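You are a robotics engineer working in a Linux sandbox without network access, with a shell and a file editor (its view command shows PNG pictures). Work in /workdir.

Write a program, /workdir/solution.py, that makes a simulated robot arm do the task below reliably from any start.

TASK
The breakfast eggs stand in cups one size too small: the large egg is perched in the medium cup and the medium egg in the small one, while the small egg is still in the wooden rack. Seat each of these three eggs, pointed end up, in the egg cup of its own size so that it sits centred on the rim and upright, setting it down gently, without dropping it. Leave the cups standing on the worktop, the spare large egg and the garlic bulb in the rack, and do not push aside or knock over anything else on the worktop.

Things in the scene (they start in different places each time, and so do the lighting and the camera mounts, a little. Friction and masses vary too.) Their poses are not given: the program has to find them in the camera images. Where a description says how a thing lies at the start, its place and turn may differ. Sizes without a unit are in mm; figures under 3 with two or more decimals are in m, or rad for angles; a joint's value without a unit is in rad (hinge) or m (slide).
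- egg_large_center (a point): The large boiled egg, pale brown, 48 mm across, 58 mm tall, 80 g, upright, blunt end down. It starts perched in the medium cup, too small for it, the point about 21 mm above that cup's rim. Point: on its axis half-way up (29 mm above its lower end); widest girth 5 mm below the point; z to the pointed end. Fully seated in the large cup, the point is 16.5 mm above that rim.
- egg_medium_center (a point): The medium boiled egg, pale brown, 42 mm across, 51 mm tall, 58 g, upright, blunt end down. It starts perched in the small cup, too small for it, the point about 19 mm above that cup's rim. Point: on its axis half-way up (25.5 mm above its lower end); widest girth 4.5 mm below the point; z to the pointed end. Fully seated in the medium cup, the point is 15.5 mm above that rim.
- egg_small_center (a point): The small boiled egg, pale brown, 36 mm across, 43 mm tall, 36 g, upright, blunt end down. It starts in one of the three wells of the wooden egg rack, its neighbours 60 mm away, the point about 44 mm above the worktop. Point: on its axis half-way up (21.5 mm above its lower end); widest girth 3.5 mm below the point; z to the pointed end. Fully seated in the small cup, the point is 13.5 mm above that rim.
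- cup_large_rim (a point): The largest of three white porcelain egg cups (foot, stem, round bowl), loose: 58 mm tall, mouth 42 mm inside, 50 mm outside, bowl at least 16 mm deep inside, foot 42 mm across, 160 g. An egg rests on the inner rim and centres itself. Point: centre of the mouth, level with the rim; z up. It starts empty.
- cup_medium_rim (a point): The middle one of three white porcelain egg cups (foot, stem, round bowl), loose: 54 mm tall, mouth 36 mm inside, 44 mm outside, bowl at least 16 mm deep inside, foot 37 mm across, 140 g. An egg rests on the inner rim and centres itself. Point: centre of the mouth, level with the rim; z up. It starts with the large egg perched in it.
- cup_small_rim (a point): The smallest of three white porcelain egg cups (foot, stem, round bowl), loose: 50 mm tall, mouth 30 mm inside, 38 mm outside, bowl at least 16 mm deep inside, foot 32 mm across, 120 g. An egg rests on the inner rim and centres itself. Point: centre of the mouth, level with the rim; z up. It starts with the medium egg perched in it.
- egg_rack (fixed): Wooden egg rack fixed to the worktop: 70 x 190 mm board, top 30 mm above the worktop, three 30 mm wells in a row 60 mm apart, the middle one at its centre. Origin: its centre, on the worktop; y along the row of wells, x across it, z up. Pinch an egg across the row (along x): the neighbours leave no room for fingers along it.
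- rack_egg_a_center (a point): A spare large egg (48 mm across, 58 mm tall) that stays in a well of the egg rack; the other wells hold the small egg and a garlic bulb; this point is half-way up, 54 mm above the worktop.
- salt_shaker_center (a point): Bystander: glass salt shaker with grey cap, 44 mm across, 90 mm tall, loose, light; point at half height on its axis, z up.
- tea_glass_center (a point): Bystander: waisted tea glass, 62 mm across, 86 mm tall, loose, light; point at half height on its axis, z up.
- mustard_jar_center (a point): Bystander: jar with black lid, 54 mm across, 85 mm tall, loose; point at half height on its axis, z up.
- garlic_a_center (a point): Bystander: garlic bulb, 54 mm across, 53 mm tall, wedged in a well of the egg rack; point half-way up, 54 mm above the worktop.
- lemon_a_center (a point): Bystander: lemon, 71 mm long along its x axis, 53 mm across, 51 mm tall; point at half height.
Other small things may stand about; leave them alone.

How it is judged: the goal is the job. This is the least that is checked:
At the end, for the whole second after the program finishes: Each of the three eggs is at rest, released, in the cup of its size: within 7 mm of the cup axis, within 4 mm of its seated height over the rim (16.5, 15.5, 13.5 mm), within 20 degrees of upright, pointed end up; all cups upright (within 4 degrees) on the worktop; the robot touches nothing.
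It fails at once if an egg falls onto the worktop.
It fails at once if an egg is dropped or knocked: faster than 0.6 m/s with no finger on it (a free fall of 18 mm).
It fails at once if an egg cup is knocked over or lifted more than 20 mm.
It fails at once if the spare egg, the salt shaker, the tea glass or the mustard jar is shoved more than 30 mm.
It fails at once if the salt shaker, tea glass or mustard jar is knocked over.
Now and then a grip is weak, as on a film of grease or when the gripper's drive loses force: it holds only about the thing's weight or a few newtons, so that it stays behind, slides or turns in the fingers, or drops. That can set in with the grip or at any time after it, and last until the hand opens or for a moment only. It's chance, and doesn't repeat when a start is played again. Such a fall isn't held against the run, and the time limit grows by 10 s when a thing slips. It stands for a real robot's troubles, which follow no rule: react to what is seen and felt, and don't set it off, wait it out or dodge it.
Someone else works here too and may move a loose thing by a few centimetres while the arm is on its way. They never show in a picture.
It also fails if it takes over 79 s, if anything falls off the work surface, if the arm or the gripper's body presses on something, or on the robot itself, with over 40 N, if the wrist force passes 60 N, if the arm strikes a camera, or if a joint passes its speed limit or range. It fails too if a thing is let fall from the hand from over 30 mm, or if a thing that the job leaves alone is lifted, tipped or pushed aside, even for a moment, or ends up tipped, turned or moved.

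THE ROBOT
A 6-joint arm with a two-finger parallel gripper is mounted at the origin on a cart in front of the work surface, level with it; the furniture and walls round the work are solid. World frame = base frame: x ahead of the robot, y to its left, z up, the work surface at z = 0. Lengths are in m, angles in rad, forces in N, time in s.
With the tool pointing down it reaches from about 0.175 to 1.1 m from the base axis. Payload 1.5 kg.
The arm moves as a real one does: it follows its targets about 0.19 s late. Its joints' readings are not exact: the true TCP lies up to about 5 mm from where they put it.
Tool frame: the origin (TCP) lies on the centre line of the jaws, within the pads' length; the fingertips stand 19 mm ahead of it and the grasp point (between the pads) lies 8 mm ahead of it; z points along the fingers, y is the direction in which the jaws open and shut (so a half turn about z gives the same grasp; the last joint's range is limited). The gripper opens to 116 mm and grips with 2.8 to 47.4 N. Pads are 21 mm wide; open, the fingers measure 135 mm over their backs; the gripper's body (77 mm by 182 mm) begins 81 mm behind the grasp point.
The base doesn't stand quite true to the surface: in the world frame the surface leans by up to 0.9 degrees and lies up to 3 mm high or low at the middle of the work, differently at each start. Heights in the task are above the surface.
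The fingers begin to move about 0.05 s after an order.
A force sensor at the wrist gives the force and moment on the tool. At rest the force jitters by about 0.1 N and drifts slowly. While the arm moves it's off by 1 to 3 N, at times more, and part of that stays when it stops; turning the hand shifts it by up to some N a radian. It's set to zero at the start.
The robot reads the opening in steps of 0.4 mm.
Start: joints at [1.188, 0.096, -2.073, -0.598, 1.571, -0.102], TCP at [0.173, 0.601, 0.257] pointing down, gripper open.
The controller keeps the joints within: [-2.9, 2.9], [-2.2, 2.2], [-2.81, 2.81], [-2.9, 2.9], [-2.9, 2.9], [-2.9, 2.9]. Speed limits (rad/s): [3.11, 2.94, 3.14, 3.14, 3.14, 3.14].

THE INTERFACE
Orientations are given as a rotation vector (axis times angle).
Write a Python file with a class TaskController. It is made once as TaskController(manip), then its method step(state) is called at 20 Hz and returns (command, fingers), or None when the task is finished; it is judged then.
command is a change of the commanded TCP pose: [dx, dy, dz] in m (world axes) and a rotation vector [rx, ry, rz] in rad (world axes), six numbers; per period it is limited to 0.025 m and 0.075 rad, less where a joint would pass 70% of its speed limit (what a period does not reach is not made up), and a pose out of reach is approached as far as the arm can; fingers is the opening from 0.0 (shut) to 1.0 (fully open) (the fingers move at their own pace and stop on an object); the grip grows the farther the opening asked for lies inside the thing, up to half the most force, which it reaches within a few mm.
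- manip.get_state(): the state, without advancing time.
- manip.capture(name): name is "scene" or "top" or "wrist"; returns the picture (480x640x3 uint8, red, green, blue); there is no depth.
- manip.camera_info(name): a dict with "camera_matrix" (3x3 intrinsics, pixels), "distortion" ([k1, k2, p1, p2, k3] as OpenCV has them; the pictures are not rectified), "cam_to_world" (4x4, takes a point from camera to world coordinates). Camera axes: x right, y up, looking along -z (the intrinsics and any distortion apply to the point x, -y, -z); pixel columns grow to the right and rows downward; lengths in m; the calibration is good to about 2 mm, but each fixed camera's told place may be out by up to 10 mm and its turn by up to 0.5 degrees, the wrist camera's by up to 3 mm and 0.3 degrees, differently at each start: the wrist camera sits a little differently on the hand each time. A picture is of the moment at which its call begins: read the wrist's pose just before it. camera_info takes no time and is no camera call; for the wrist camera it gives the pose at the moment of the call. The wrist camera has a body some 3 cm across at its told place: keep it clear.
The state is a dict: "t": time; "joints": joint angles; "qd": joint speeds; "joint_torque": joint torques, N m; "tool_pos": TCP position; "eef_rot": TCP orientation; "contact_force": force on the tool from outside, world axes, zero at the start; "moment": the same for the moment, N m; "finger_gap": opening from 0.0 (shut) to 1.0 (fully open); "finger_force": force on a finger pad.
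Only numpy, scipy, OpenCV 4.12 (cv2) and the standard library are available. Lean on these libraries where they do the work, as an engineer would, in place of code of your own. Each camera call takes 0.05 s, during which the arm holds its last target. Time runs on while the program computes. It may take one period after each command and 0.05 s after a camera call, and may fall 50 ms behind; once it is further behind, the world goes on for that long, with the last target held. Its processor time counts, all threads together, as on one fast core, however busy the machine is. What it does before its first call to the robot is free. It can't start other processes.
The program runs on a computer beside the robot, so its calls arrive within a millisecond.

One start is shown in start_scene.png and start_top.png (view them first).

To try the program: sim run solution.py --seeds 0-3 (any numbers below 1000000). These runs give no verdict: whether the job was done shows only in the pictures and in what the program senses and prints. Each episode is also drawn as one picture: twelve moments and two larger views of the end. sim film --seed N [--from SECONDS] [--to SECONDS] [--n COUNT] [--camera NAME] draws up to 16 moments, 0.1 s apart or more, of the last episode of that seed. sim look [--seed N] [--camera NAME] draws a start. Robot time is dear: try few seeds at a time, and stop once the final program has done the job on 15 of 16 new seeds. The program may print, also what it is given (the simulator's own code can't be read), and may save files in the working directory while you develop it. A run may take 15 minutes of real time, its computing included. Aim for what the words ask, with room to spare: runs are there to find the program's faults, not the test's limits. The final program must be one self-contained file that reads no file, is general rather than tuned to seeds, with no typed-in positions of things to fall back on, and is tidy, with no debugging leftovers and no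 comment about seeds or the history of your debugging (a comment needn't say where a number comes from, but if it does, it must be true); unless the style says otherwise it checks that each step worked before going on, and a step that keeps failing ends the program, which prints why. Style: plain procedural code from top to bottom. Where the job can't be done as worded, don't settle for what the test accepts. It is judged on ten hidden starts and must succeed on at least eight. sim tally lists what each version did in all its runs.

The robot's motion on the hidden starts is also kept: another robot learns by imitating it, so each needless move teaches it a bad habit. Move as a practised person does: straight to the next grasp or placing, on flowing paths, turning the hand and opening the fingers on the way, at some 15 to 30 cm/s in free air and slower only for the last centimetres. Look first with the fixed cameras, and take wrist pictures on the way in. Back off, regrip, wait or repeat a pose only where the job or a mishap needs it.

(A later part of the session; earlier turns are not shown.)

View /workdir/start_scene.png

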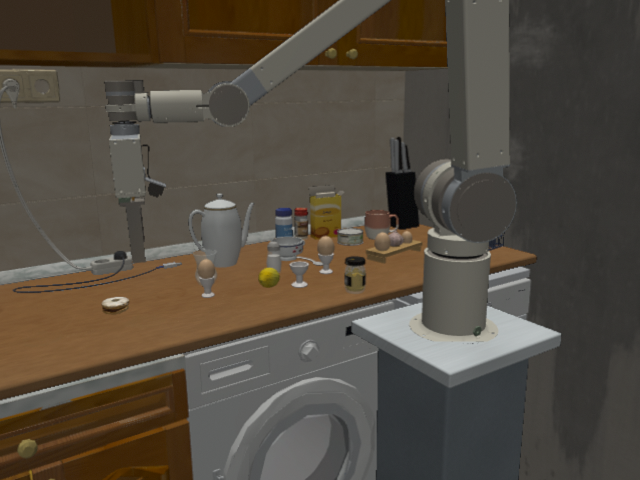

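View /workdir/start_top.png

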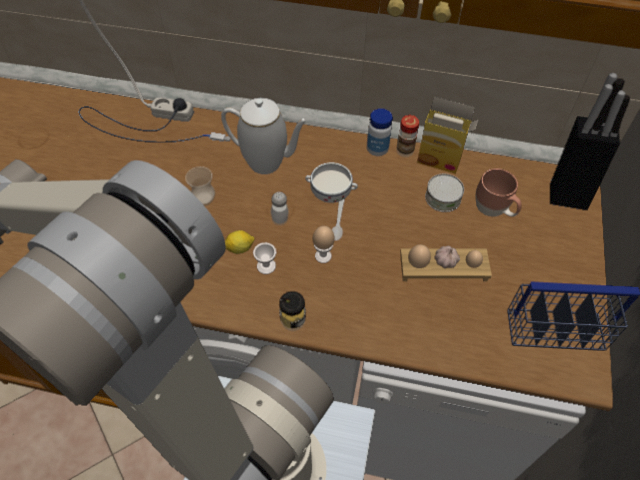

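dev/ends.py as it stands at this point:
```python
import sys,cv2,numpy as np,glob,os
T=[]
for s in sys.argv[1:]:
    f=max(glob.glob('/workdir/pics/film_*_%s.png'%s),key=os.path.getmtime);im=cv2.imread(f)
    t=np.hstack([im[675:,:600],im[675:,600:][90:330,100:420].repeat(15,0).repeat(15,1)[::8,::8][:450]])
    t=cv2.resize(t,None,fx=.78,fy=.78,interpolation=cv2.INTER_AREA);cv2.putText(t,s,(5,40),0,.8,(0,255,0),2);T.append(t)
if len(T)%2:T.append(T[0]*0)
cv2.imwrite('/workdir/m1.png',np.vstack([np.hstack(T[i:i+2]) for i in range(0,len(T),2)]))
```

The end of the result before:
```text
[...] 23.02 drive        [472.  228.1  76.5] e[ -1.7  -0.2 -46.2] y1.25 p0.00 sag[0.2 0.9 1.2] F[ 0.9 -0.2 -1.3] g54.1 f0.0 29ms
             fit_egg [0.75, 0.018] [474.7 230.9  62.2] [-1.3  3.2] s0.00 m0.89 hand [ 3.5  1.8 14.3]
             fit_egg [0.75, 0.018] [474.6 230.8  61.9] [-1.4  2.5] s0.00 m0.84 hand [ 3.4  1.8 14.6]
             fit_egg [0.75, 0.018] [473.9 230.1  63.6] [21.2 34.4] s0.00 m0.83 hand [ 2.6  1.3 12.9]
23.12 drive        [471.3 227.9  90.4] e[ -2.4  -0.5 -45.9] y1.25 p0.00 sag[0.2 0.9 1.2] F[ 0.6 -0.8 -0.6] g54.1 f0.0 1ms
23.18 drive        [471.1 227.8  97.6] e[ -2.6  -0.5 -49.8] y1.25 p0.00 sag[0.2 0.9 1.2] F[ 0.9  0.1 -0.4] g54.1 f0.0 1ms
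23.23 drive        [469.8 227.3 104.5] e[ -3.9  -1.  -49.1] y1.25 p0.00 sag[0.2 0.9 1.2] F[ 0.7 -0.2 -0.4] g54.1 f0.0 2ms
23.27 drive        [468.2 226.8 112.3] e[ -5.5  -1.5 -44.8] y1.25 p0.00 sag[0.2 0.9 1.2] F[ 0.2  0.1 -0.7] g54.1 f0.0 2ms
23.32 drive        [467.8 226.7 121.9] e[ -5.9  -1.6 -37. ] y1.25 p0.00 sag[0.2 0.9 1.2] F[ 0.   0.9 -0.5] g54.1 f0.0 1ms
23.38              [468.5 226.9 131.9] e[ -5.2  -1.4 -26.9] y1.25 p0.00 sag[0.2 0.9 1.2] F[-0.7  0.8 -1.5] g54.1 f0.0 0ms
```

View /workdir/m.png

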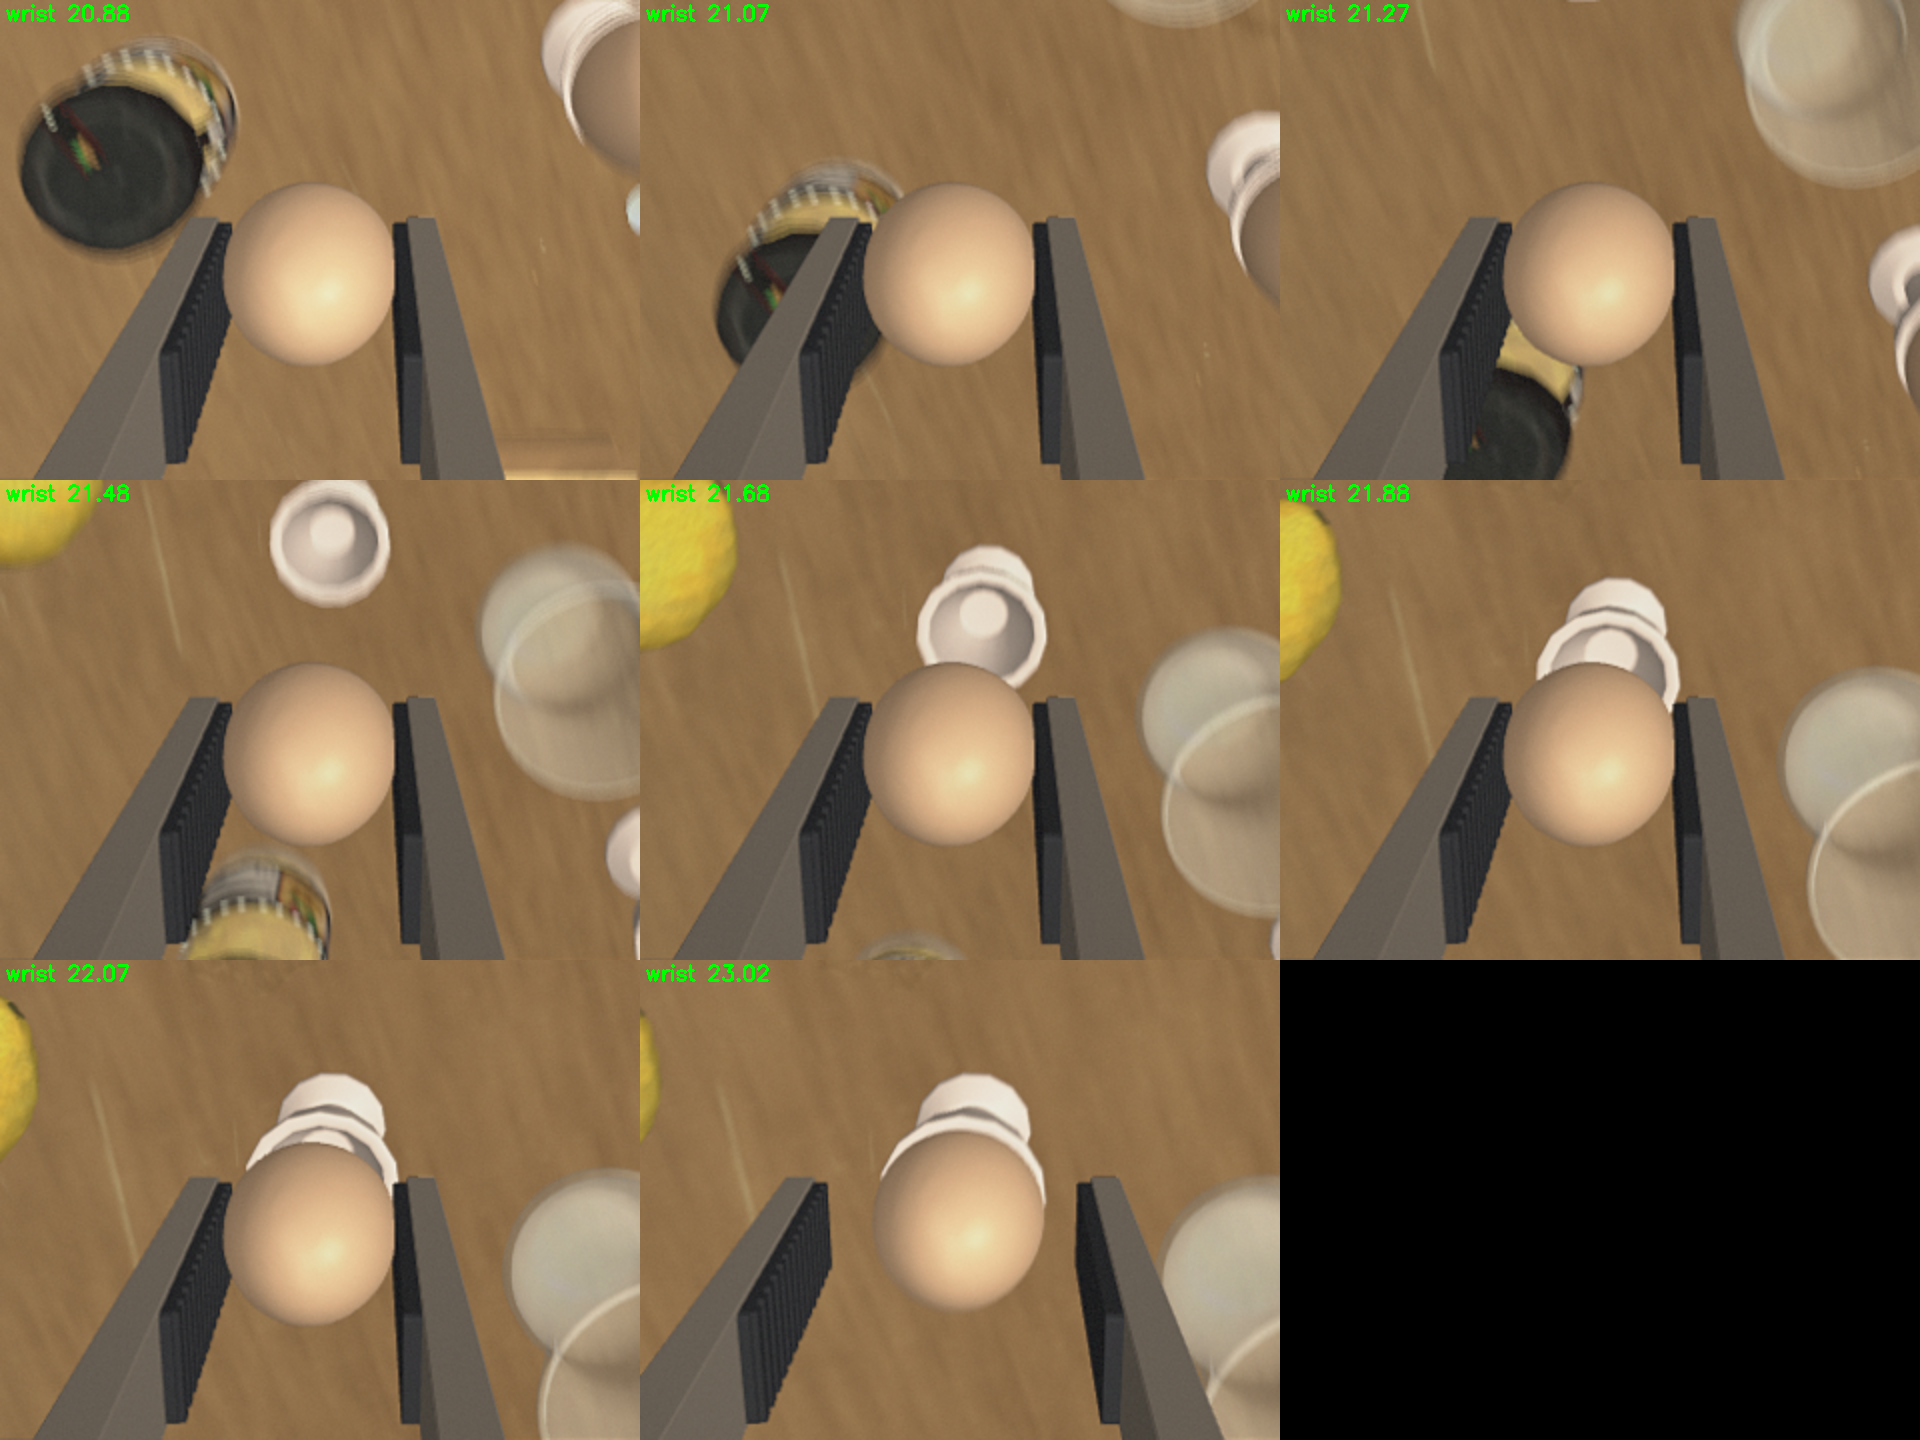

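```bash
cd /workdir && sim run solution.py --seeds 1004-1007 | grep -v drawn; python3 dev/ends.py 1004 1005 1006 1007
```

View /workdir/m1.png

```text
seed 1004: ran (22.2 s, 0.25 s of it while the program computed)
  peaks (forces smoothed over 0.04 s; joint_speed as a share of its limit): {'wrist_N': 3.51, 'joint_speed': 0.49}; upsets: ['cup_large was moved 32 mm at 3.0 s']
  printed:
    The large egg is in its cup, 0.3 mm from its seat and leaning by 1 degrees.
    The medium egg is in its cup, 1.1 mm from its seat and leaning by 2 degrees.
    The small egg is in its cup, 1.9 mm from its seat and leaning by 2 degrees.
    All three eggs are seated.
seed 1005: ran (26.15 s, 0.25 s of it while the program computed)
  peaks (forces smoothed over 0.04 s; joint_speed as a share of its limit): {'wrist_N': 3.48, 'joint_speed': 0.49}
  printed:
    The large egg has slipped from the fingers.
    The large egg is in its cup, 0.9 mm from its seat and leaning by 0 degrees.
    The medium egg is in its cup, 2.0 mm from its seat and leaning by 2 degrees.
    The small egg is in its cup, 3.7 mm from its seat and leaning by 2 degrees.
    All three eggs are seated.
seed 1006: ran (21.52 s, 0.28 s of it while the program computed)
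  peaks (forces smoothed over 0.04 s; joint_speed as a share of its limit): {'wrist_N': 3.3, 'joint_speed': 0.33}; upsets: ['cup_large was moved 27 mm at 5.3 s']
  printed:
    The large egg is in its cup, 0.8 mm from its seat and leaning by 2 degrees.
    The medium egg is in its cup, 0.7 mm from its seat and leaning by 2 degrees.
    The small egg is in its cup, 1.3 mm from its seat and leaning by 2 degrees.
    All three eggs are seated.
seed 1007: ran (22.92 s, 0.28 s of it while the program computed)
  peaks (forces smoothed over 0.04 s; joint_speed as a share of its limit): {'wrist_N': 3.24, 'joint_speed': 0.47}; upsets: ['cup_large was moved 19 mm at 5.5 s']
  printed:
    The large egg is in its cup, 0.4 mm from its seat and leaning by 1 degrees.
    The medium egg is in its cup, 0.4 mm from its seat and leaning by 2 degrees.
    The small egg is in its cup, 1.6 mm from its seat and leaning by 2 degrees.
    All three eggs are seated.
4 run
```

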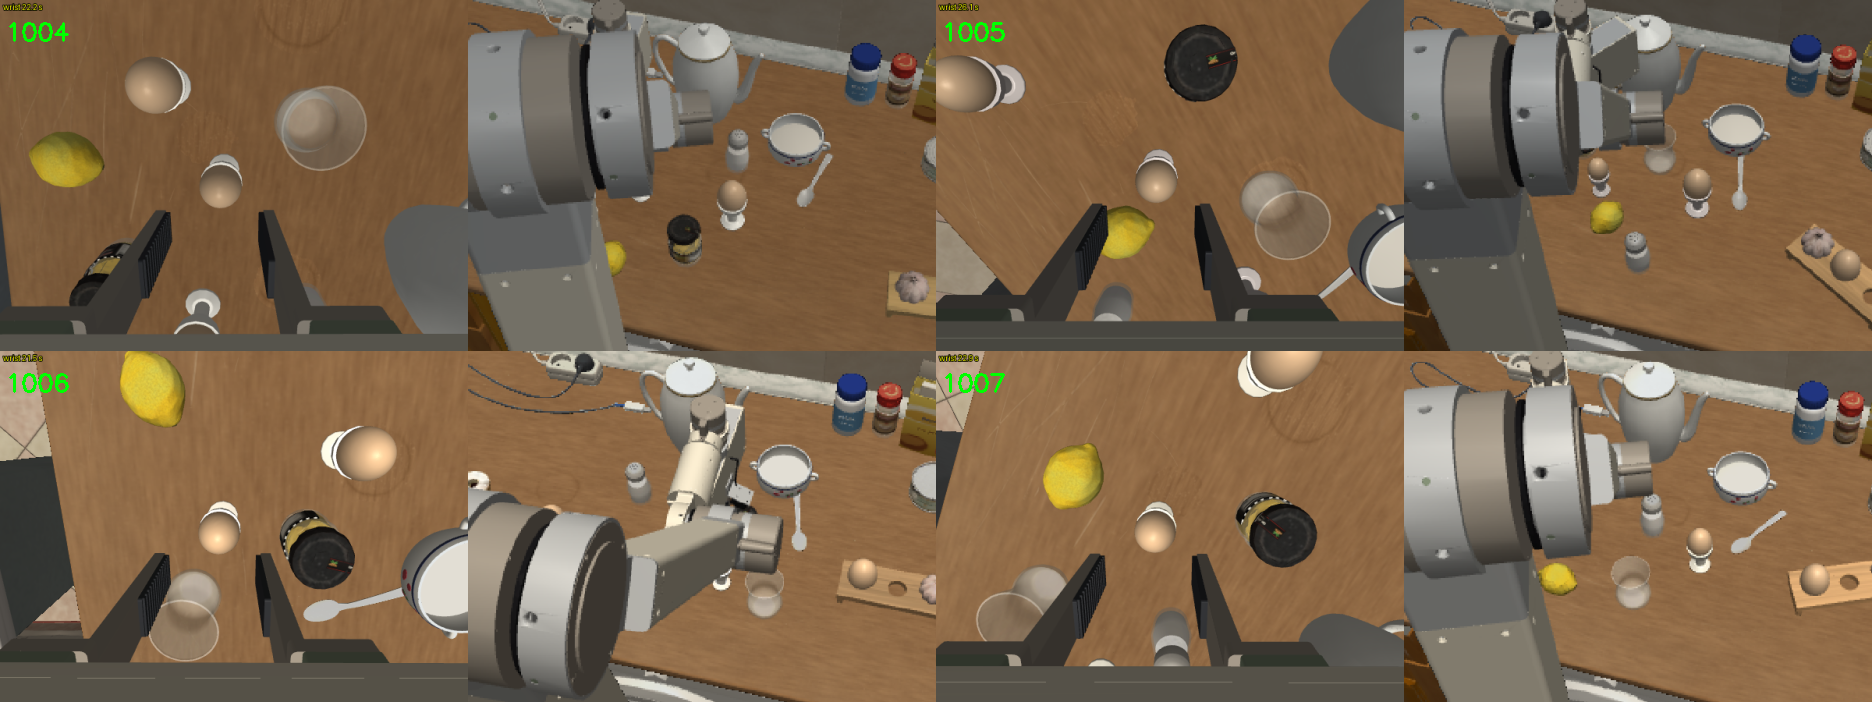

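```bash
cd /workdir && sim run solution.py --seeds 1008-1011 | grep -v drawn; python3 dev/ends.py 1008 1009 1010 1011
```

View /workdir/m1.png

```text
seed 1008: ran (21.68 s, 0.18 s of it while the program computed)
  peaks (forces smoothed over 0.04 s; joint_speed as a share of its limit): {'wrist_N': 3.18, 'joint_speed': 0.2}; upsets: ['cup_large was moved 19 mm at 1.5 s']
  printed:
    The large egg is in its cup, 0.6 mm from its seat and leaning by 2 degrees.
    The medium egg is in its cup, 0.5 mm from its seat and leaning by 2 degrees.
    The small egg is in its cup, 2.0 mm from its seat and leaning by 2 degrees.
    All three eggs are seated.
seed 1009: ran (23.67 s, 0.22 s of it while the program computed)
  peaks (forces smoothed over 0.04 s; joint_speed as a share of its limit): {'wrist_N': 3.79, 'joint_speed': 0.24}; upsets: ['cup_large was moved 32 mm at 4.3 s']
  printed:
    The large egg is in its cup, 0.0 mm from its seat and leaning by 2 degrees.
    The medium egg is in its cup, 2.0 mm from its seat and leaning by 1 degrees.
    The small egg is in its cup, 2.3 mm from its seat and leaning by 3 degrees.
    All three eggs are seated.
seed 1010: ran (22.52 s, 0.23 s of it while the program computed)
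  peaks (forces smoothed over 0.04 s; joint_speed as a share of its limit): {'wrist_N': 6.79, 'joint_speed': 0.49}
  printed:
    The large egg is in its cup, 3.9 mm from its seat and leaning by 3 degrees.
    The medium egg is in its cup, 2.2 mm from its seat and leaning by 2 degrees.
    The small egg is in its cup, 1.5 mm from its seat and leaning by 3 degrees.
    All three eggs are seated.
seed 1011: ran (22.31 s, 0.21 s of it while the program computed)
  peaks (forces smoothed over 0.04 s; joint_speed as a share of its limit): {'wrist_N': 4.15, 'joint_speed': 0.31}; upsets: ['cup_large was moved 32 mm at 5.5 s']
  printed:
    The large egg is in its cup, 0.4 mm from its seat and leaning by 1 degrees.
    The medium egg is in its cup, 0.2 mm from its seat and leaning by 2 degrees.
    The small egg is in its cup, 2.8 mm from its seat and leaning by 2 degrees.
    All three eggs are seated.
4 run
```

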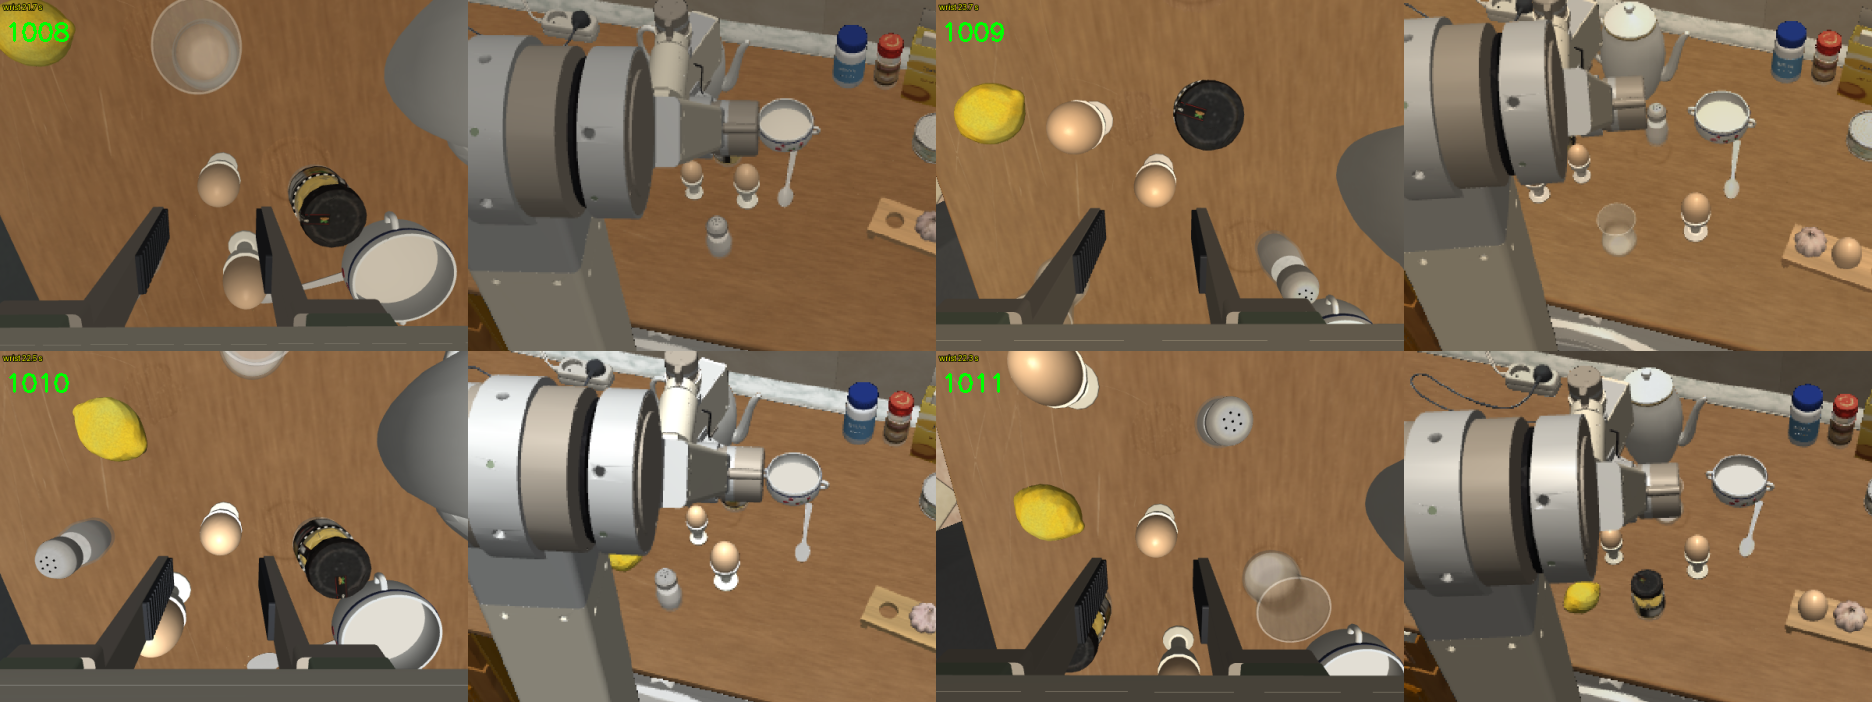

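```bash
cd /workdir && sim run solution.py --seeds 1012-1015 | grep -v drawn; python3 dev/ends.py 1012 1013 1014 1015; sim tally | tail -9
```

View /workdir/m1.png

```text
seed 1012: ran (20.73 s, 0.23 s of it while the program computed)
  peaks (forces smoothed over 0.04 s; joint_speed as a share of its limit): {'wrist_N': 3.34, 'joint_speed': 0.3}
  printed:
    The large egg is in its cup, 0.6 mm from its seat and leaning by 1 degrees.
    The medium egg is in its cup, 0.4 mm from its seat and leaning by 2 degrees.
    The small egg is in its cup, 1.6 mm from its seat and leaning by 2 degrees.
    All three eggs are seated.
seed 1013: ran (21.52 s, 0.23 s of it while the program computed)
  peaks (forces smoothed over 0.04 s; joint_speed as a share of its limit): {'wrist_N': 3.11, 'joint_speed': 0.48}; upsets: ['cup_large was moved 30 mm at 4.2 s']
  printed:
    The large egg is in its cup, 0.6 mm from its seat and leaning by 1 degrees.
    The medium egg is in its cup, 0.7 mm from its seat and leaning by 2 degrees.
    The small egg is in its cup, 2.1 mm from its seat and leaning by 2 degrees.
    All three eggs are seated.
seed 1014: ran (21.75 s, 0.25 s of it while the program computed)
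  peaks (forces smoothed over 0.04 s; joint_speed as a share of its limit): {'wrist_N': 3.17, 'joint_speed': 0.44}
  printed:
    The large egg is in its cup, 2.0 mm from its seat and leaning by 2 degrees.
    The medium egg is in its cup, 2.6 mm from its seat and leaning by 3 degrees.
    The small egg is in its cup, 3.2 mm from its seat and leaning by 3 degrees.
    All three eggs are seated.
seed 1015: ran (20.63 s, 0.23 s of it while the program computed)
  peaks (forces smoothed over 0.04 s; joint_speed as a share of its limit): {'wrist_N': 3.23, 'joint_speed': 0.47}; upsets: ['cup_large was moved 29 mm at 2.2 s']
  printed:
    The large egg is in its cup, 1.1 mm from its seat and leaning by 2 degrees.
    The medium egg is in its cup, 1.0 mm from its seat and leaning by 2 degrees.
    The small egg is in its cup, 2.1 mm from its seat and leaning by 3 degrees.
    All three eggs are seated.
4 run
version 8, dev/try.py: 4 runs, on seeds 5-6,8,11; peak wrist force 5 N, highest fall 0 mm, largest shift of a thing to be left alone 0 mm
version 9, dev/tryd.py: 1 runs, on seeds 7; peak wrist force 4 N, highest fall 0 mm, largest shift of a thing to be left alone 0 mm
version 10, dev/tryd.py: 1 runs, on seeds 6; peak wrist force 3 N, highest fall 51 mm, largest shift of a thing to be left alone 0 mm
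version 11, dev/tryd.py: 1 runs, on seeds 9; peak wrist force 32 N, highest fall 11 mm, largest shift of a thing to be left alone 0 mm
version 12, dev/tryd.py: 1 runs, on seeds 10; peak wrist force 4 N, highest fall 93 mm, largest shift of a thing to be left alone 0 mm
version 13, dev/try.py: 4 runs, on seeds 213,226,257,283; peak wrist force 6 N, highest fall 0 mm, largest shift of a thing to be left alone 0 mm
version 14, dev/try.py: 1 runs, on seeds 226; peak wrist force 2 N, highest fall 0 mm, largest shift of a thing to be left alone 0 mm
version 15, solution.py as it stands: 16 runs, on seeds 1000-1015; peak wrist force 7 N, highest fall 0 mm, largest shift of a thing to be left alone 0 mm
version 16, dev/try.py: 1 runs, on seeds 1002; peak wrist force 6 N, highest fall 0 mm, largest shift of a thing to be left alone 0 mm
```

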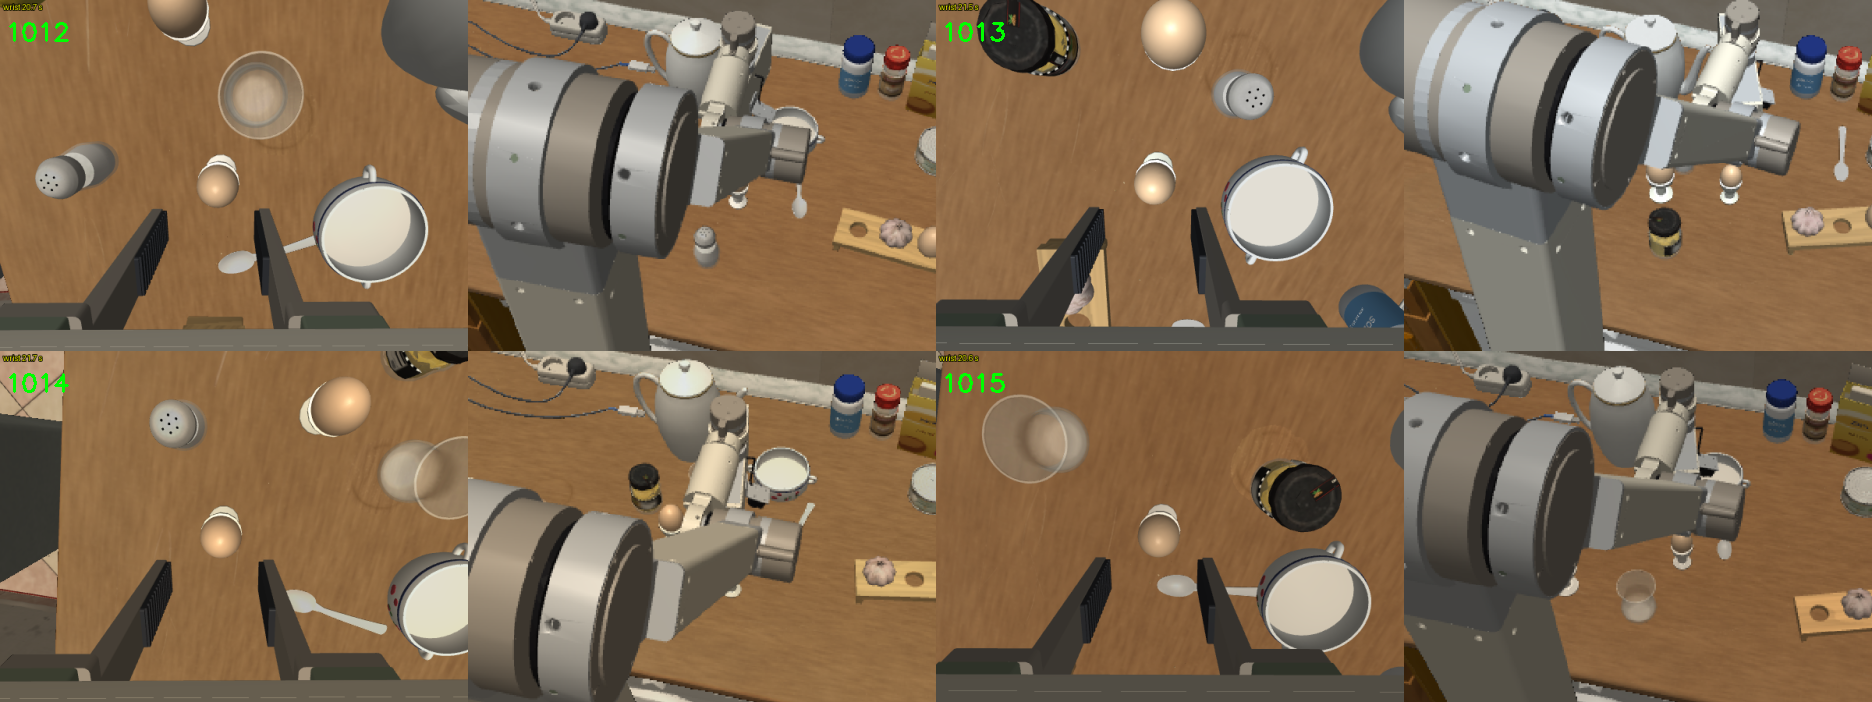

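```bash
cd /workdir && python3 - <<'E'
import subprocess,cv2,numpy as np
T={1000:22.2,1001:21.3,1002:24.6,1003:20.5,1004:22.1,1005:26.1,1006:21.5,1007:22.9,1008:21.6,1009:23.6,1010:22.5,1011:22.3,1012:20.7,1013:21.5,1014:21.7,1015:20.6}
tiles=[]
for s,t in T.items():
    o=subprocess.run(f'sim film --seed {s} --from {t-.2:.2f} --to {t:.2f} --n 1 --camera scene',shell=True,capture_output=True,text=True).stdout
    im=cv2.imread(o.split('picture: ')[1].strip());print(im.shape,end=' ')
    h=im.shape[0];im=cv2.resize(im[:,:h*4//3],(640,480))[205:325,150:440];im=cv2.resize(im,None,fx=2,fy=2,interpolation=cv2.INTER_CUBIC)
    cv2.putText(im,str(s),(3,20),0,.7,(0,255,0),2);tiles.append(im)
while len(tiles)%3:tiles.append(tiles[0]*0)
cv2.imwrite('m.png',np.vstack([np.hstack(tiles[i:i+3]) for i in range(0,len(tiles),3)]))
E
grep -n -i -e seed -e debug -e "open(" -e "^import" -e "^from" solution.py; wc -l solution.py
```

View /workdir/m.png

```text
(450, 1200, 3) (450, 1200, 3) (450, 1200, 3) (450, 1200, 3) (450, 1200, 3) (450, 1200, 3) (450, 1200, 3) (450, 1200, 3) (450, 1200, 3) (450, 1200, 3) (450, 1200, 3) (450, 1200, 3) (450, 1200, 3) (450, 1200, 3) (450, 1200, 3) (450, 1200, 3) 7:from types import SimpleNamespace as Record
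9:import cv2
10:import numpy as np
11:from scipy.spatial.transform import Rotation
1017 solution.py
```

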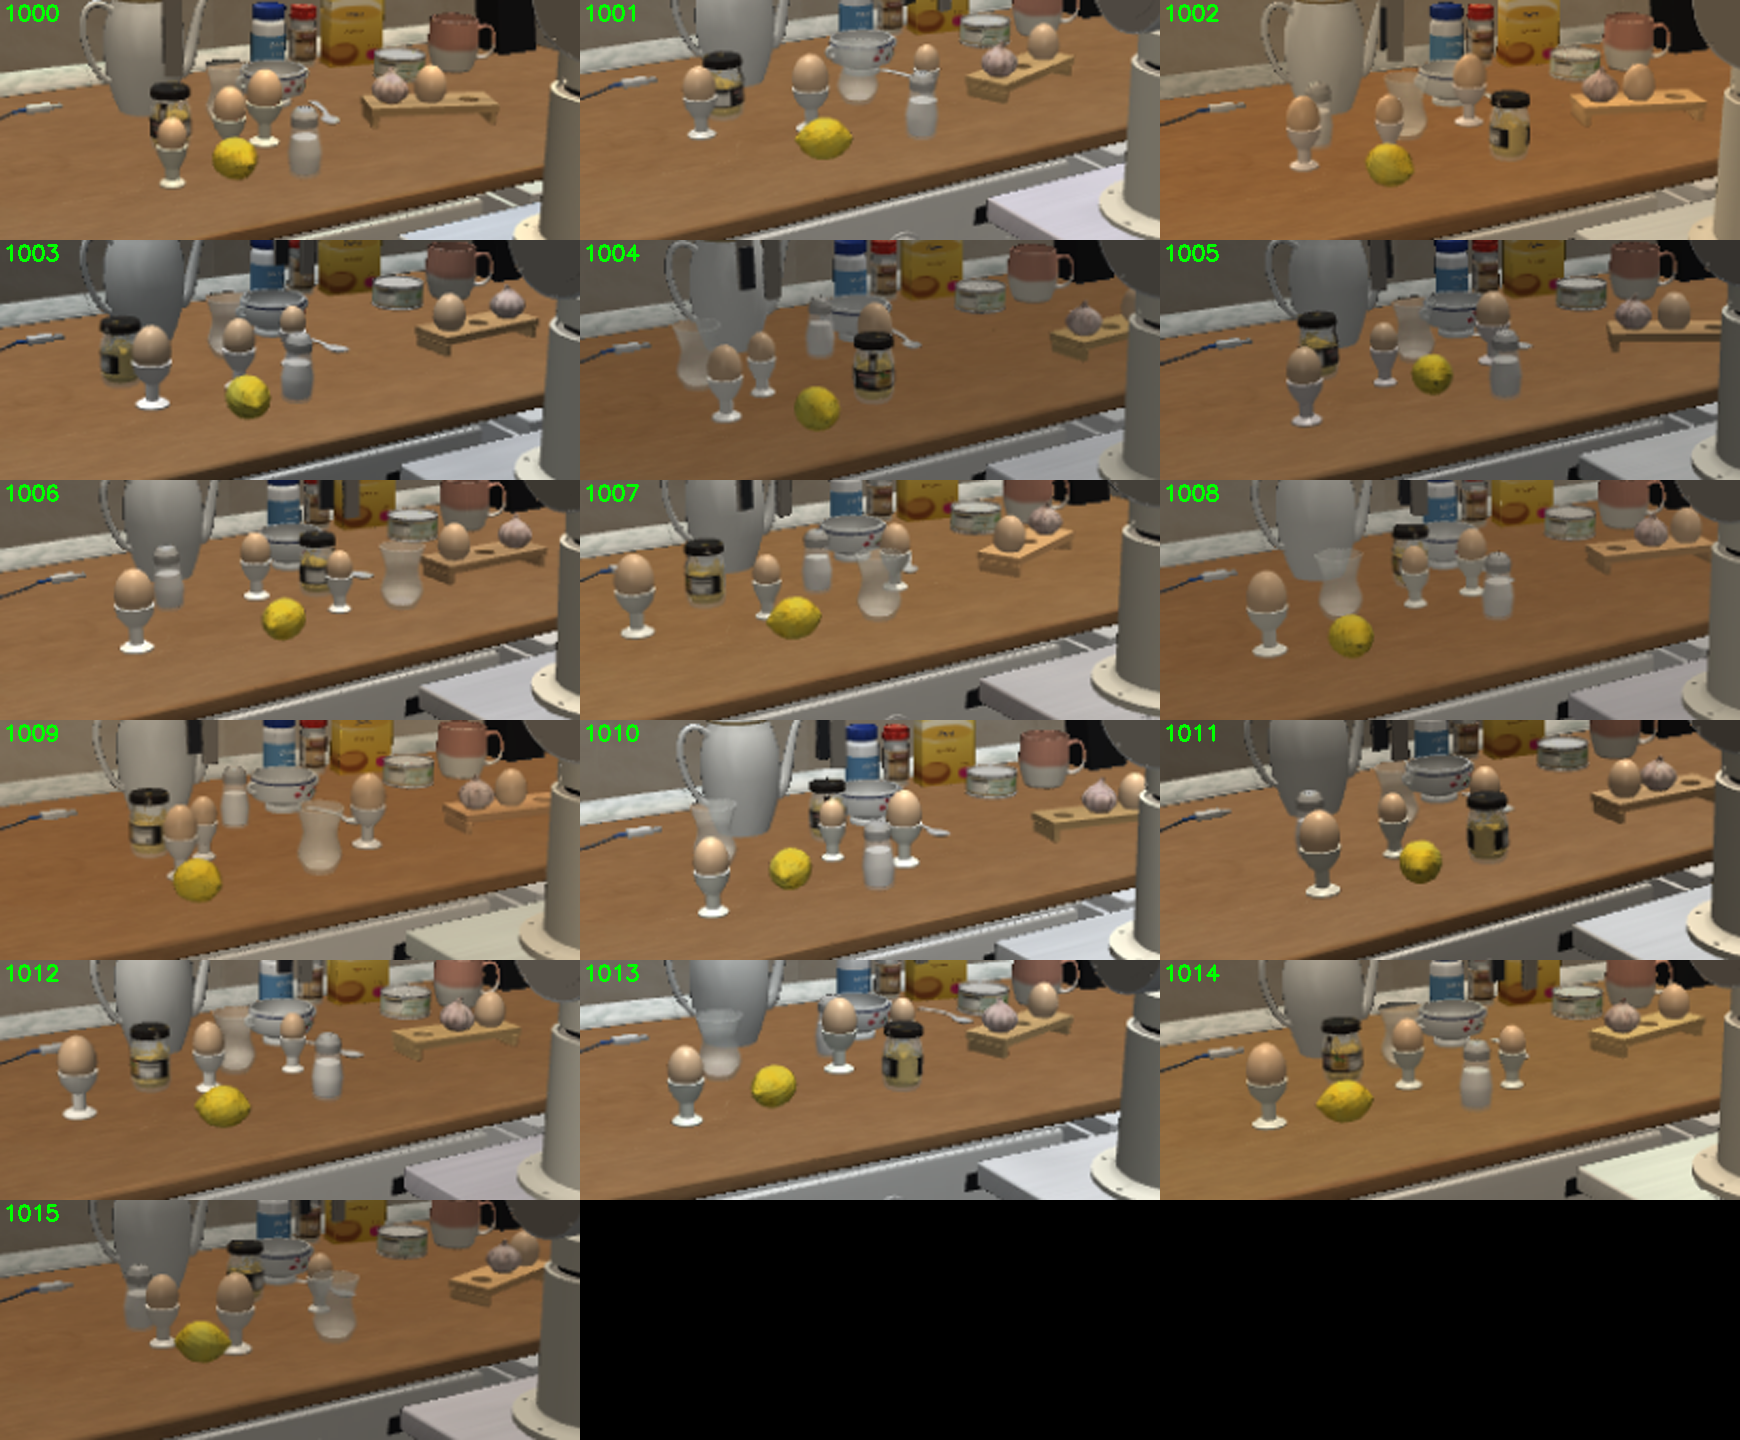

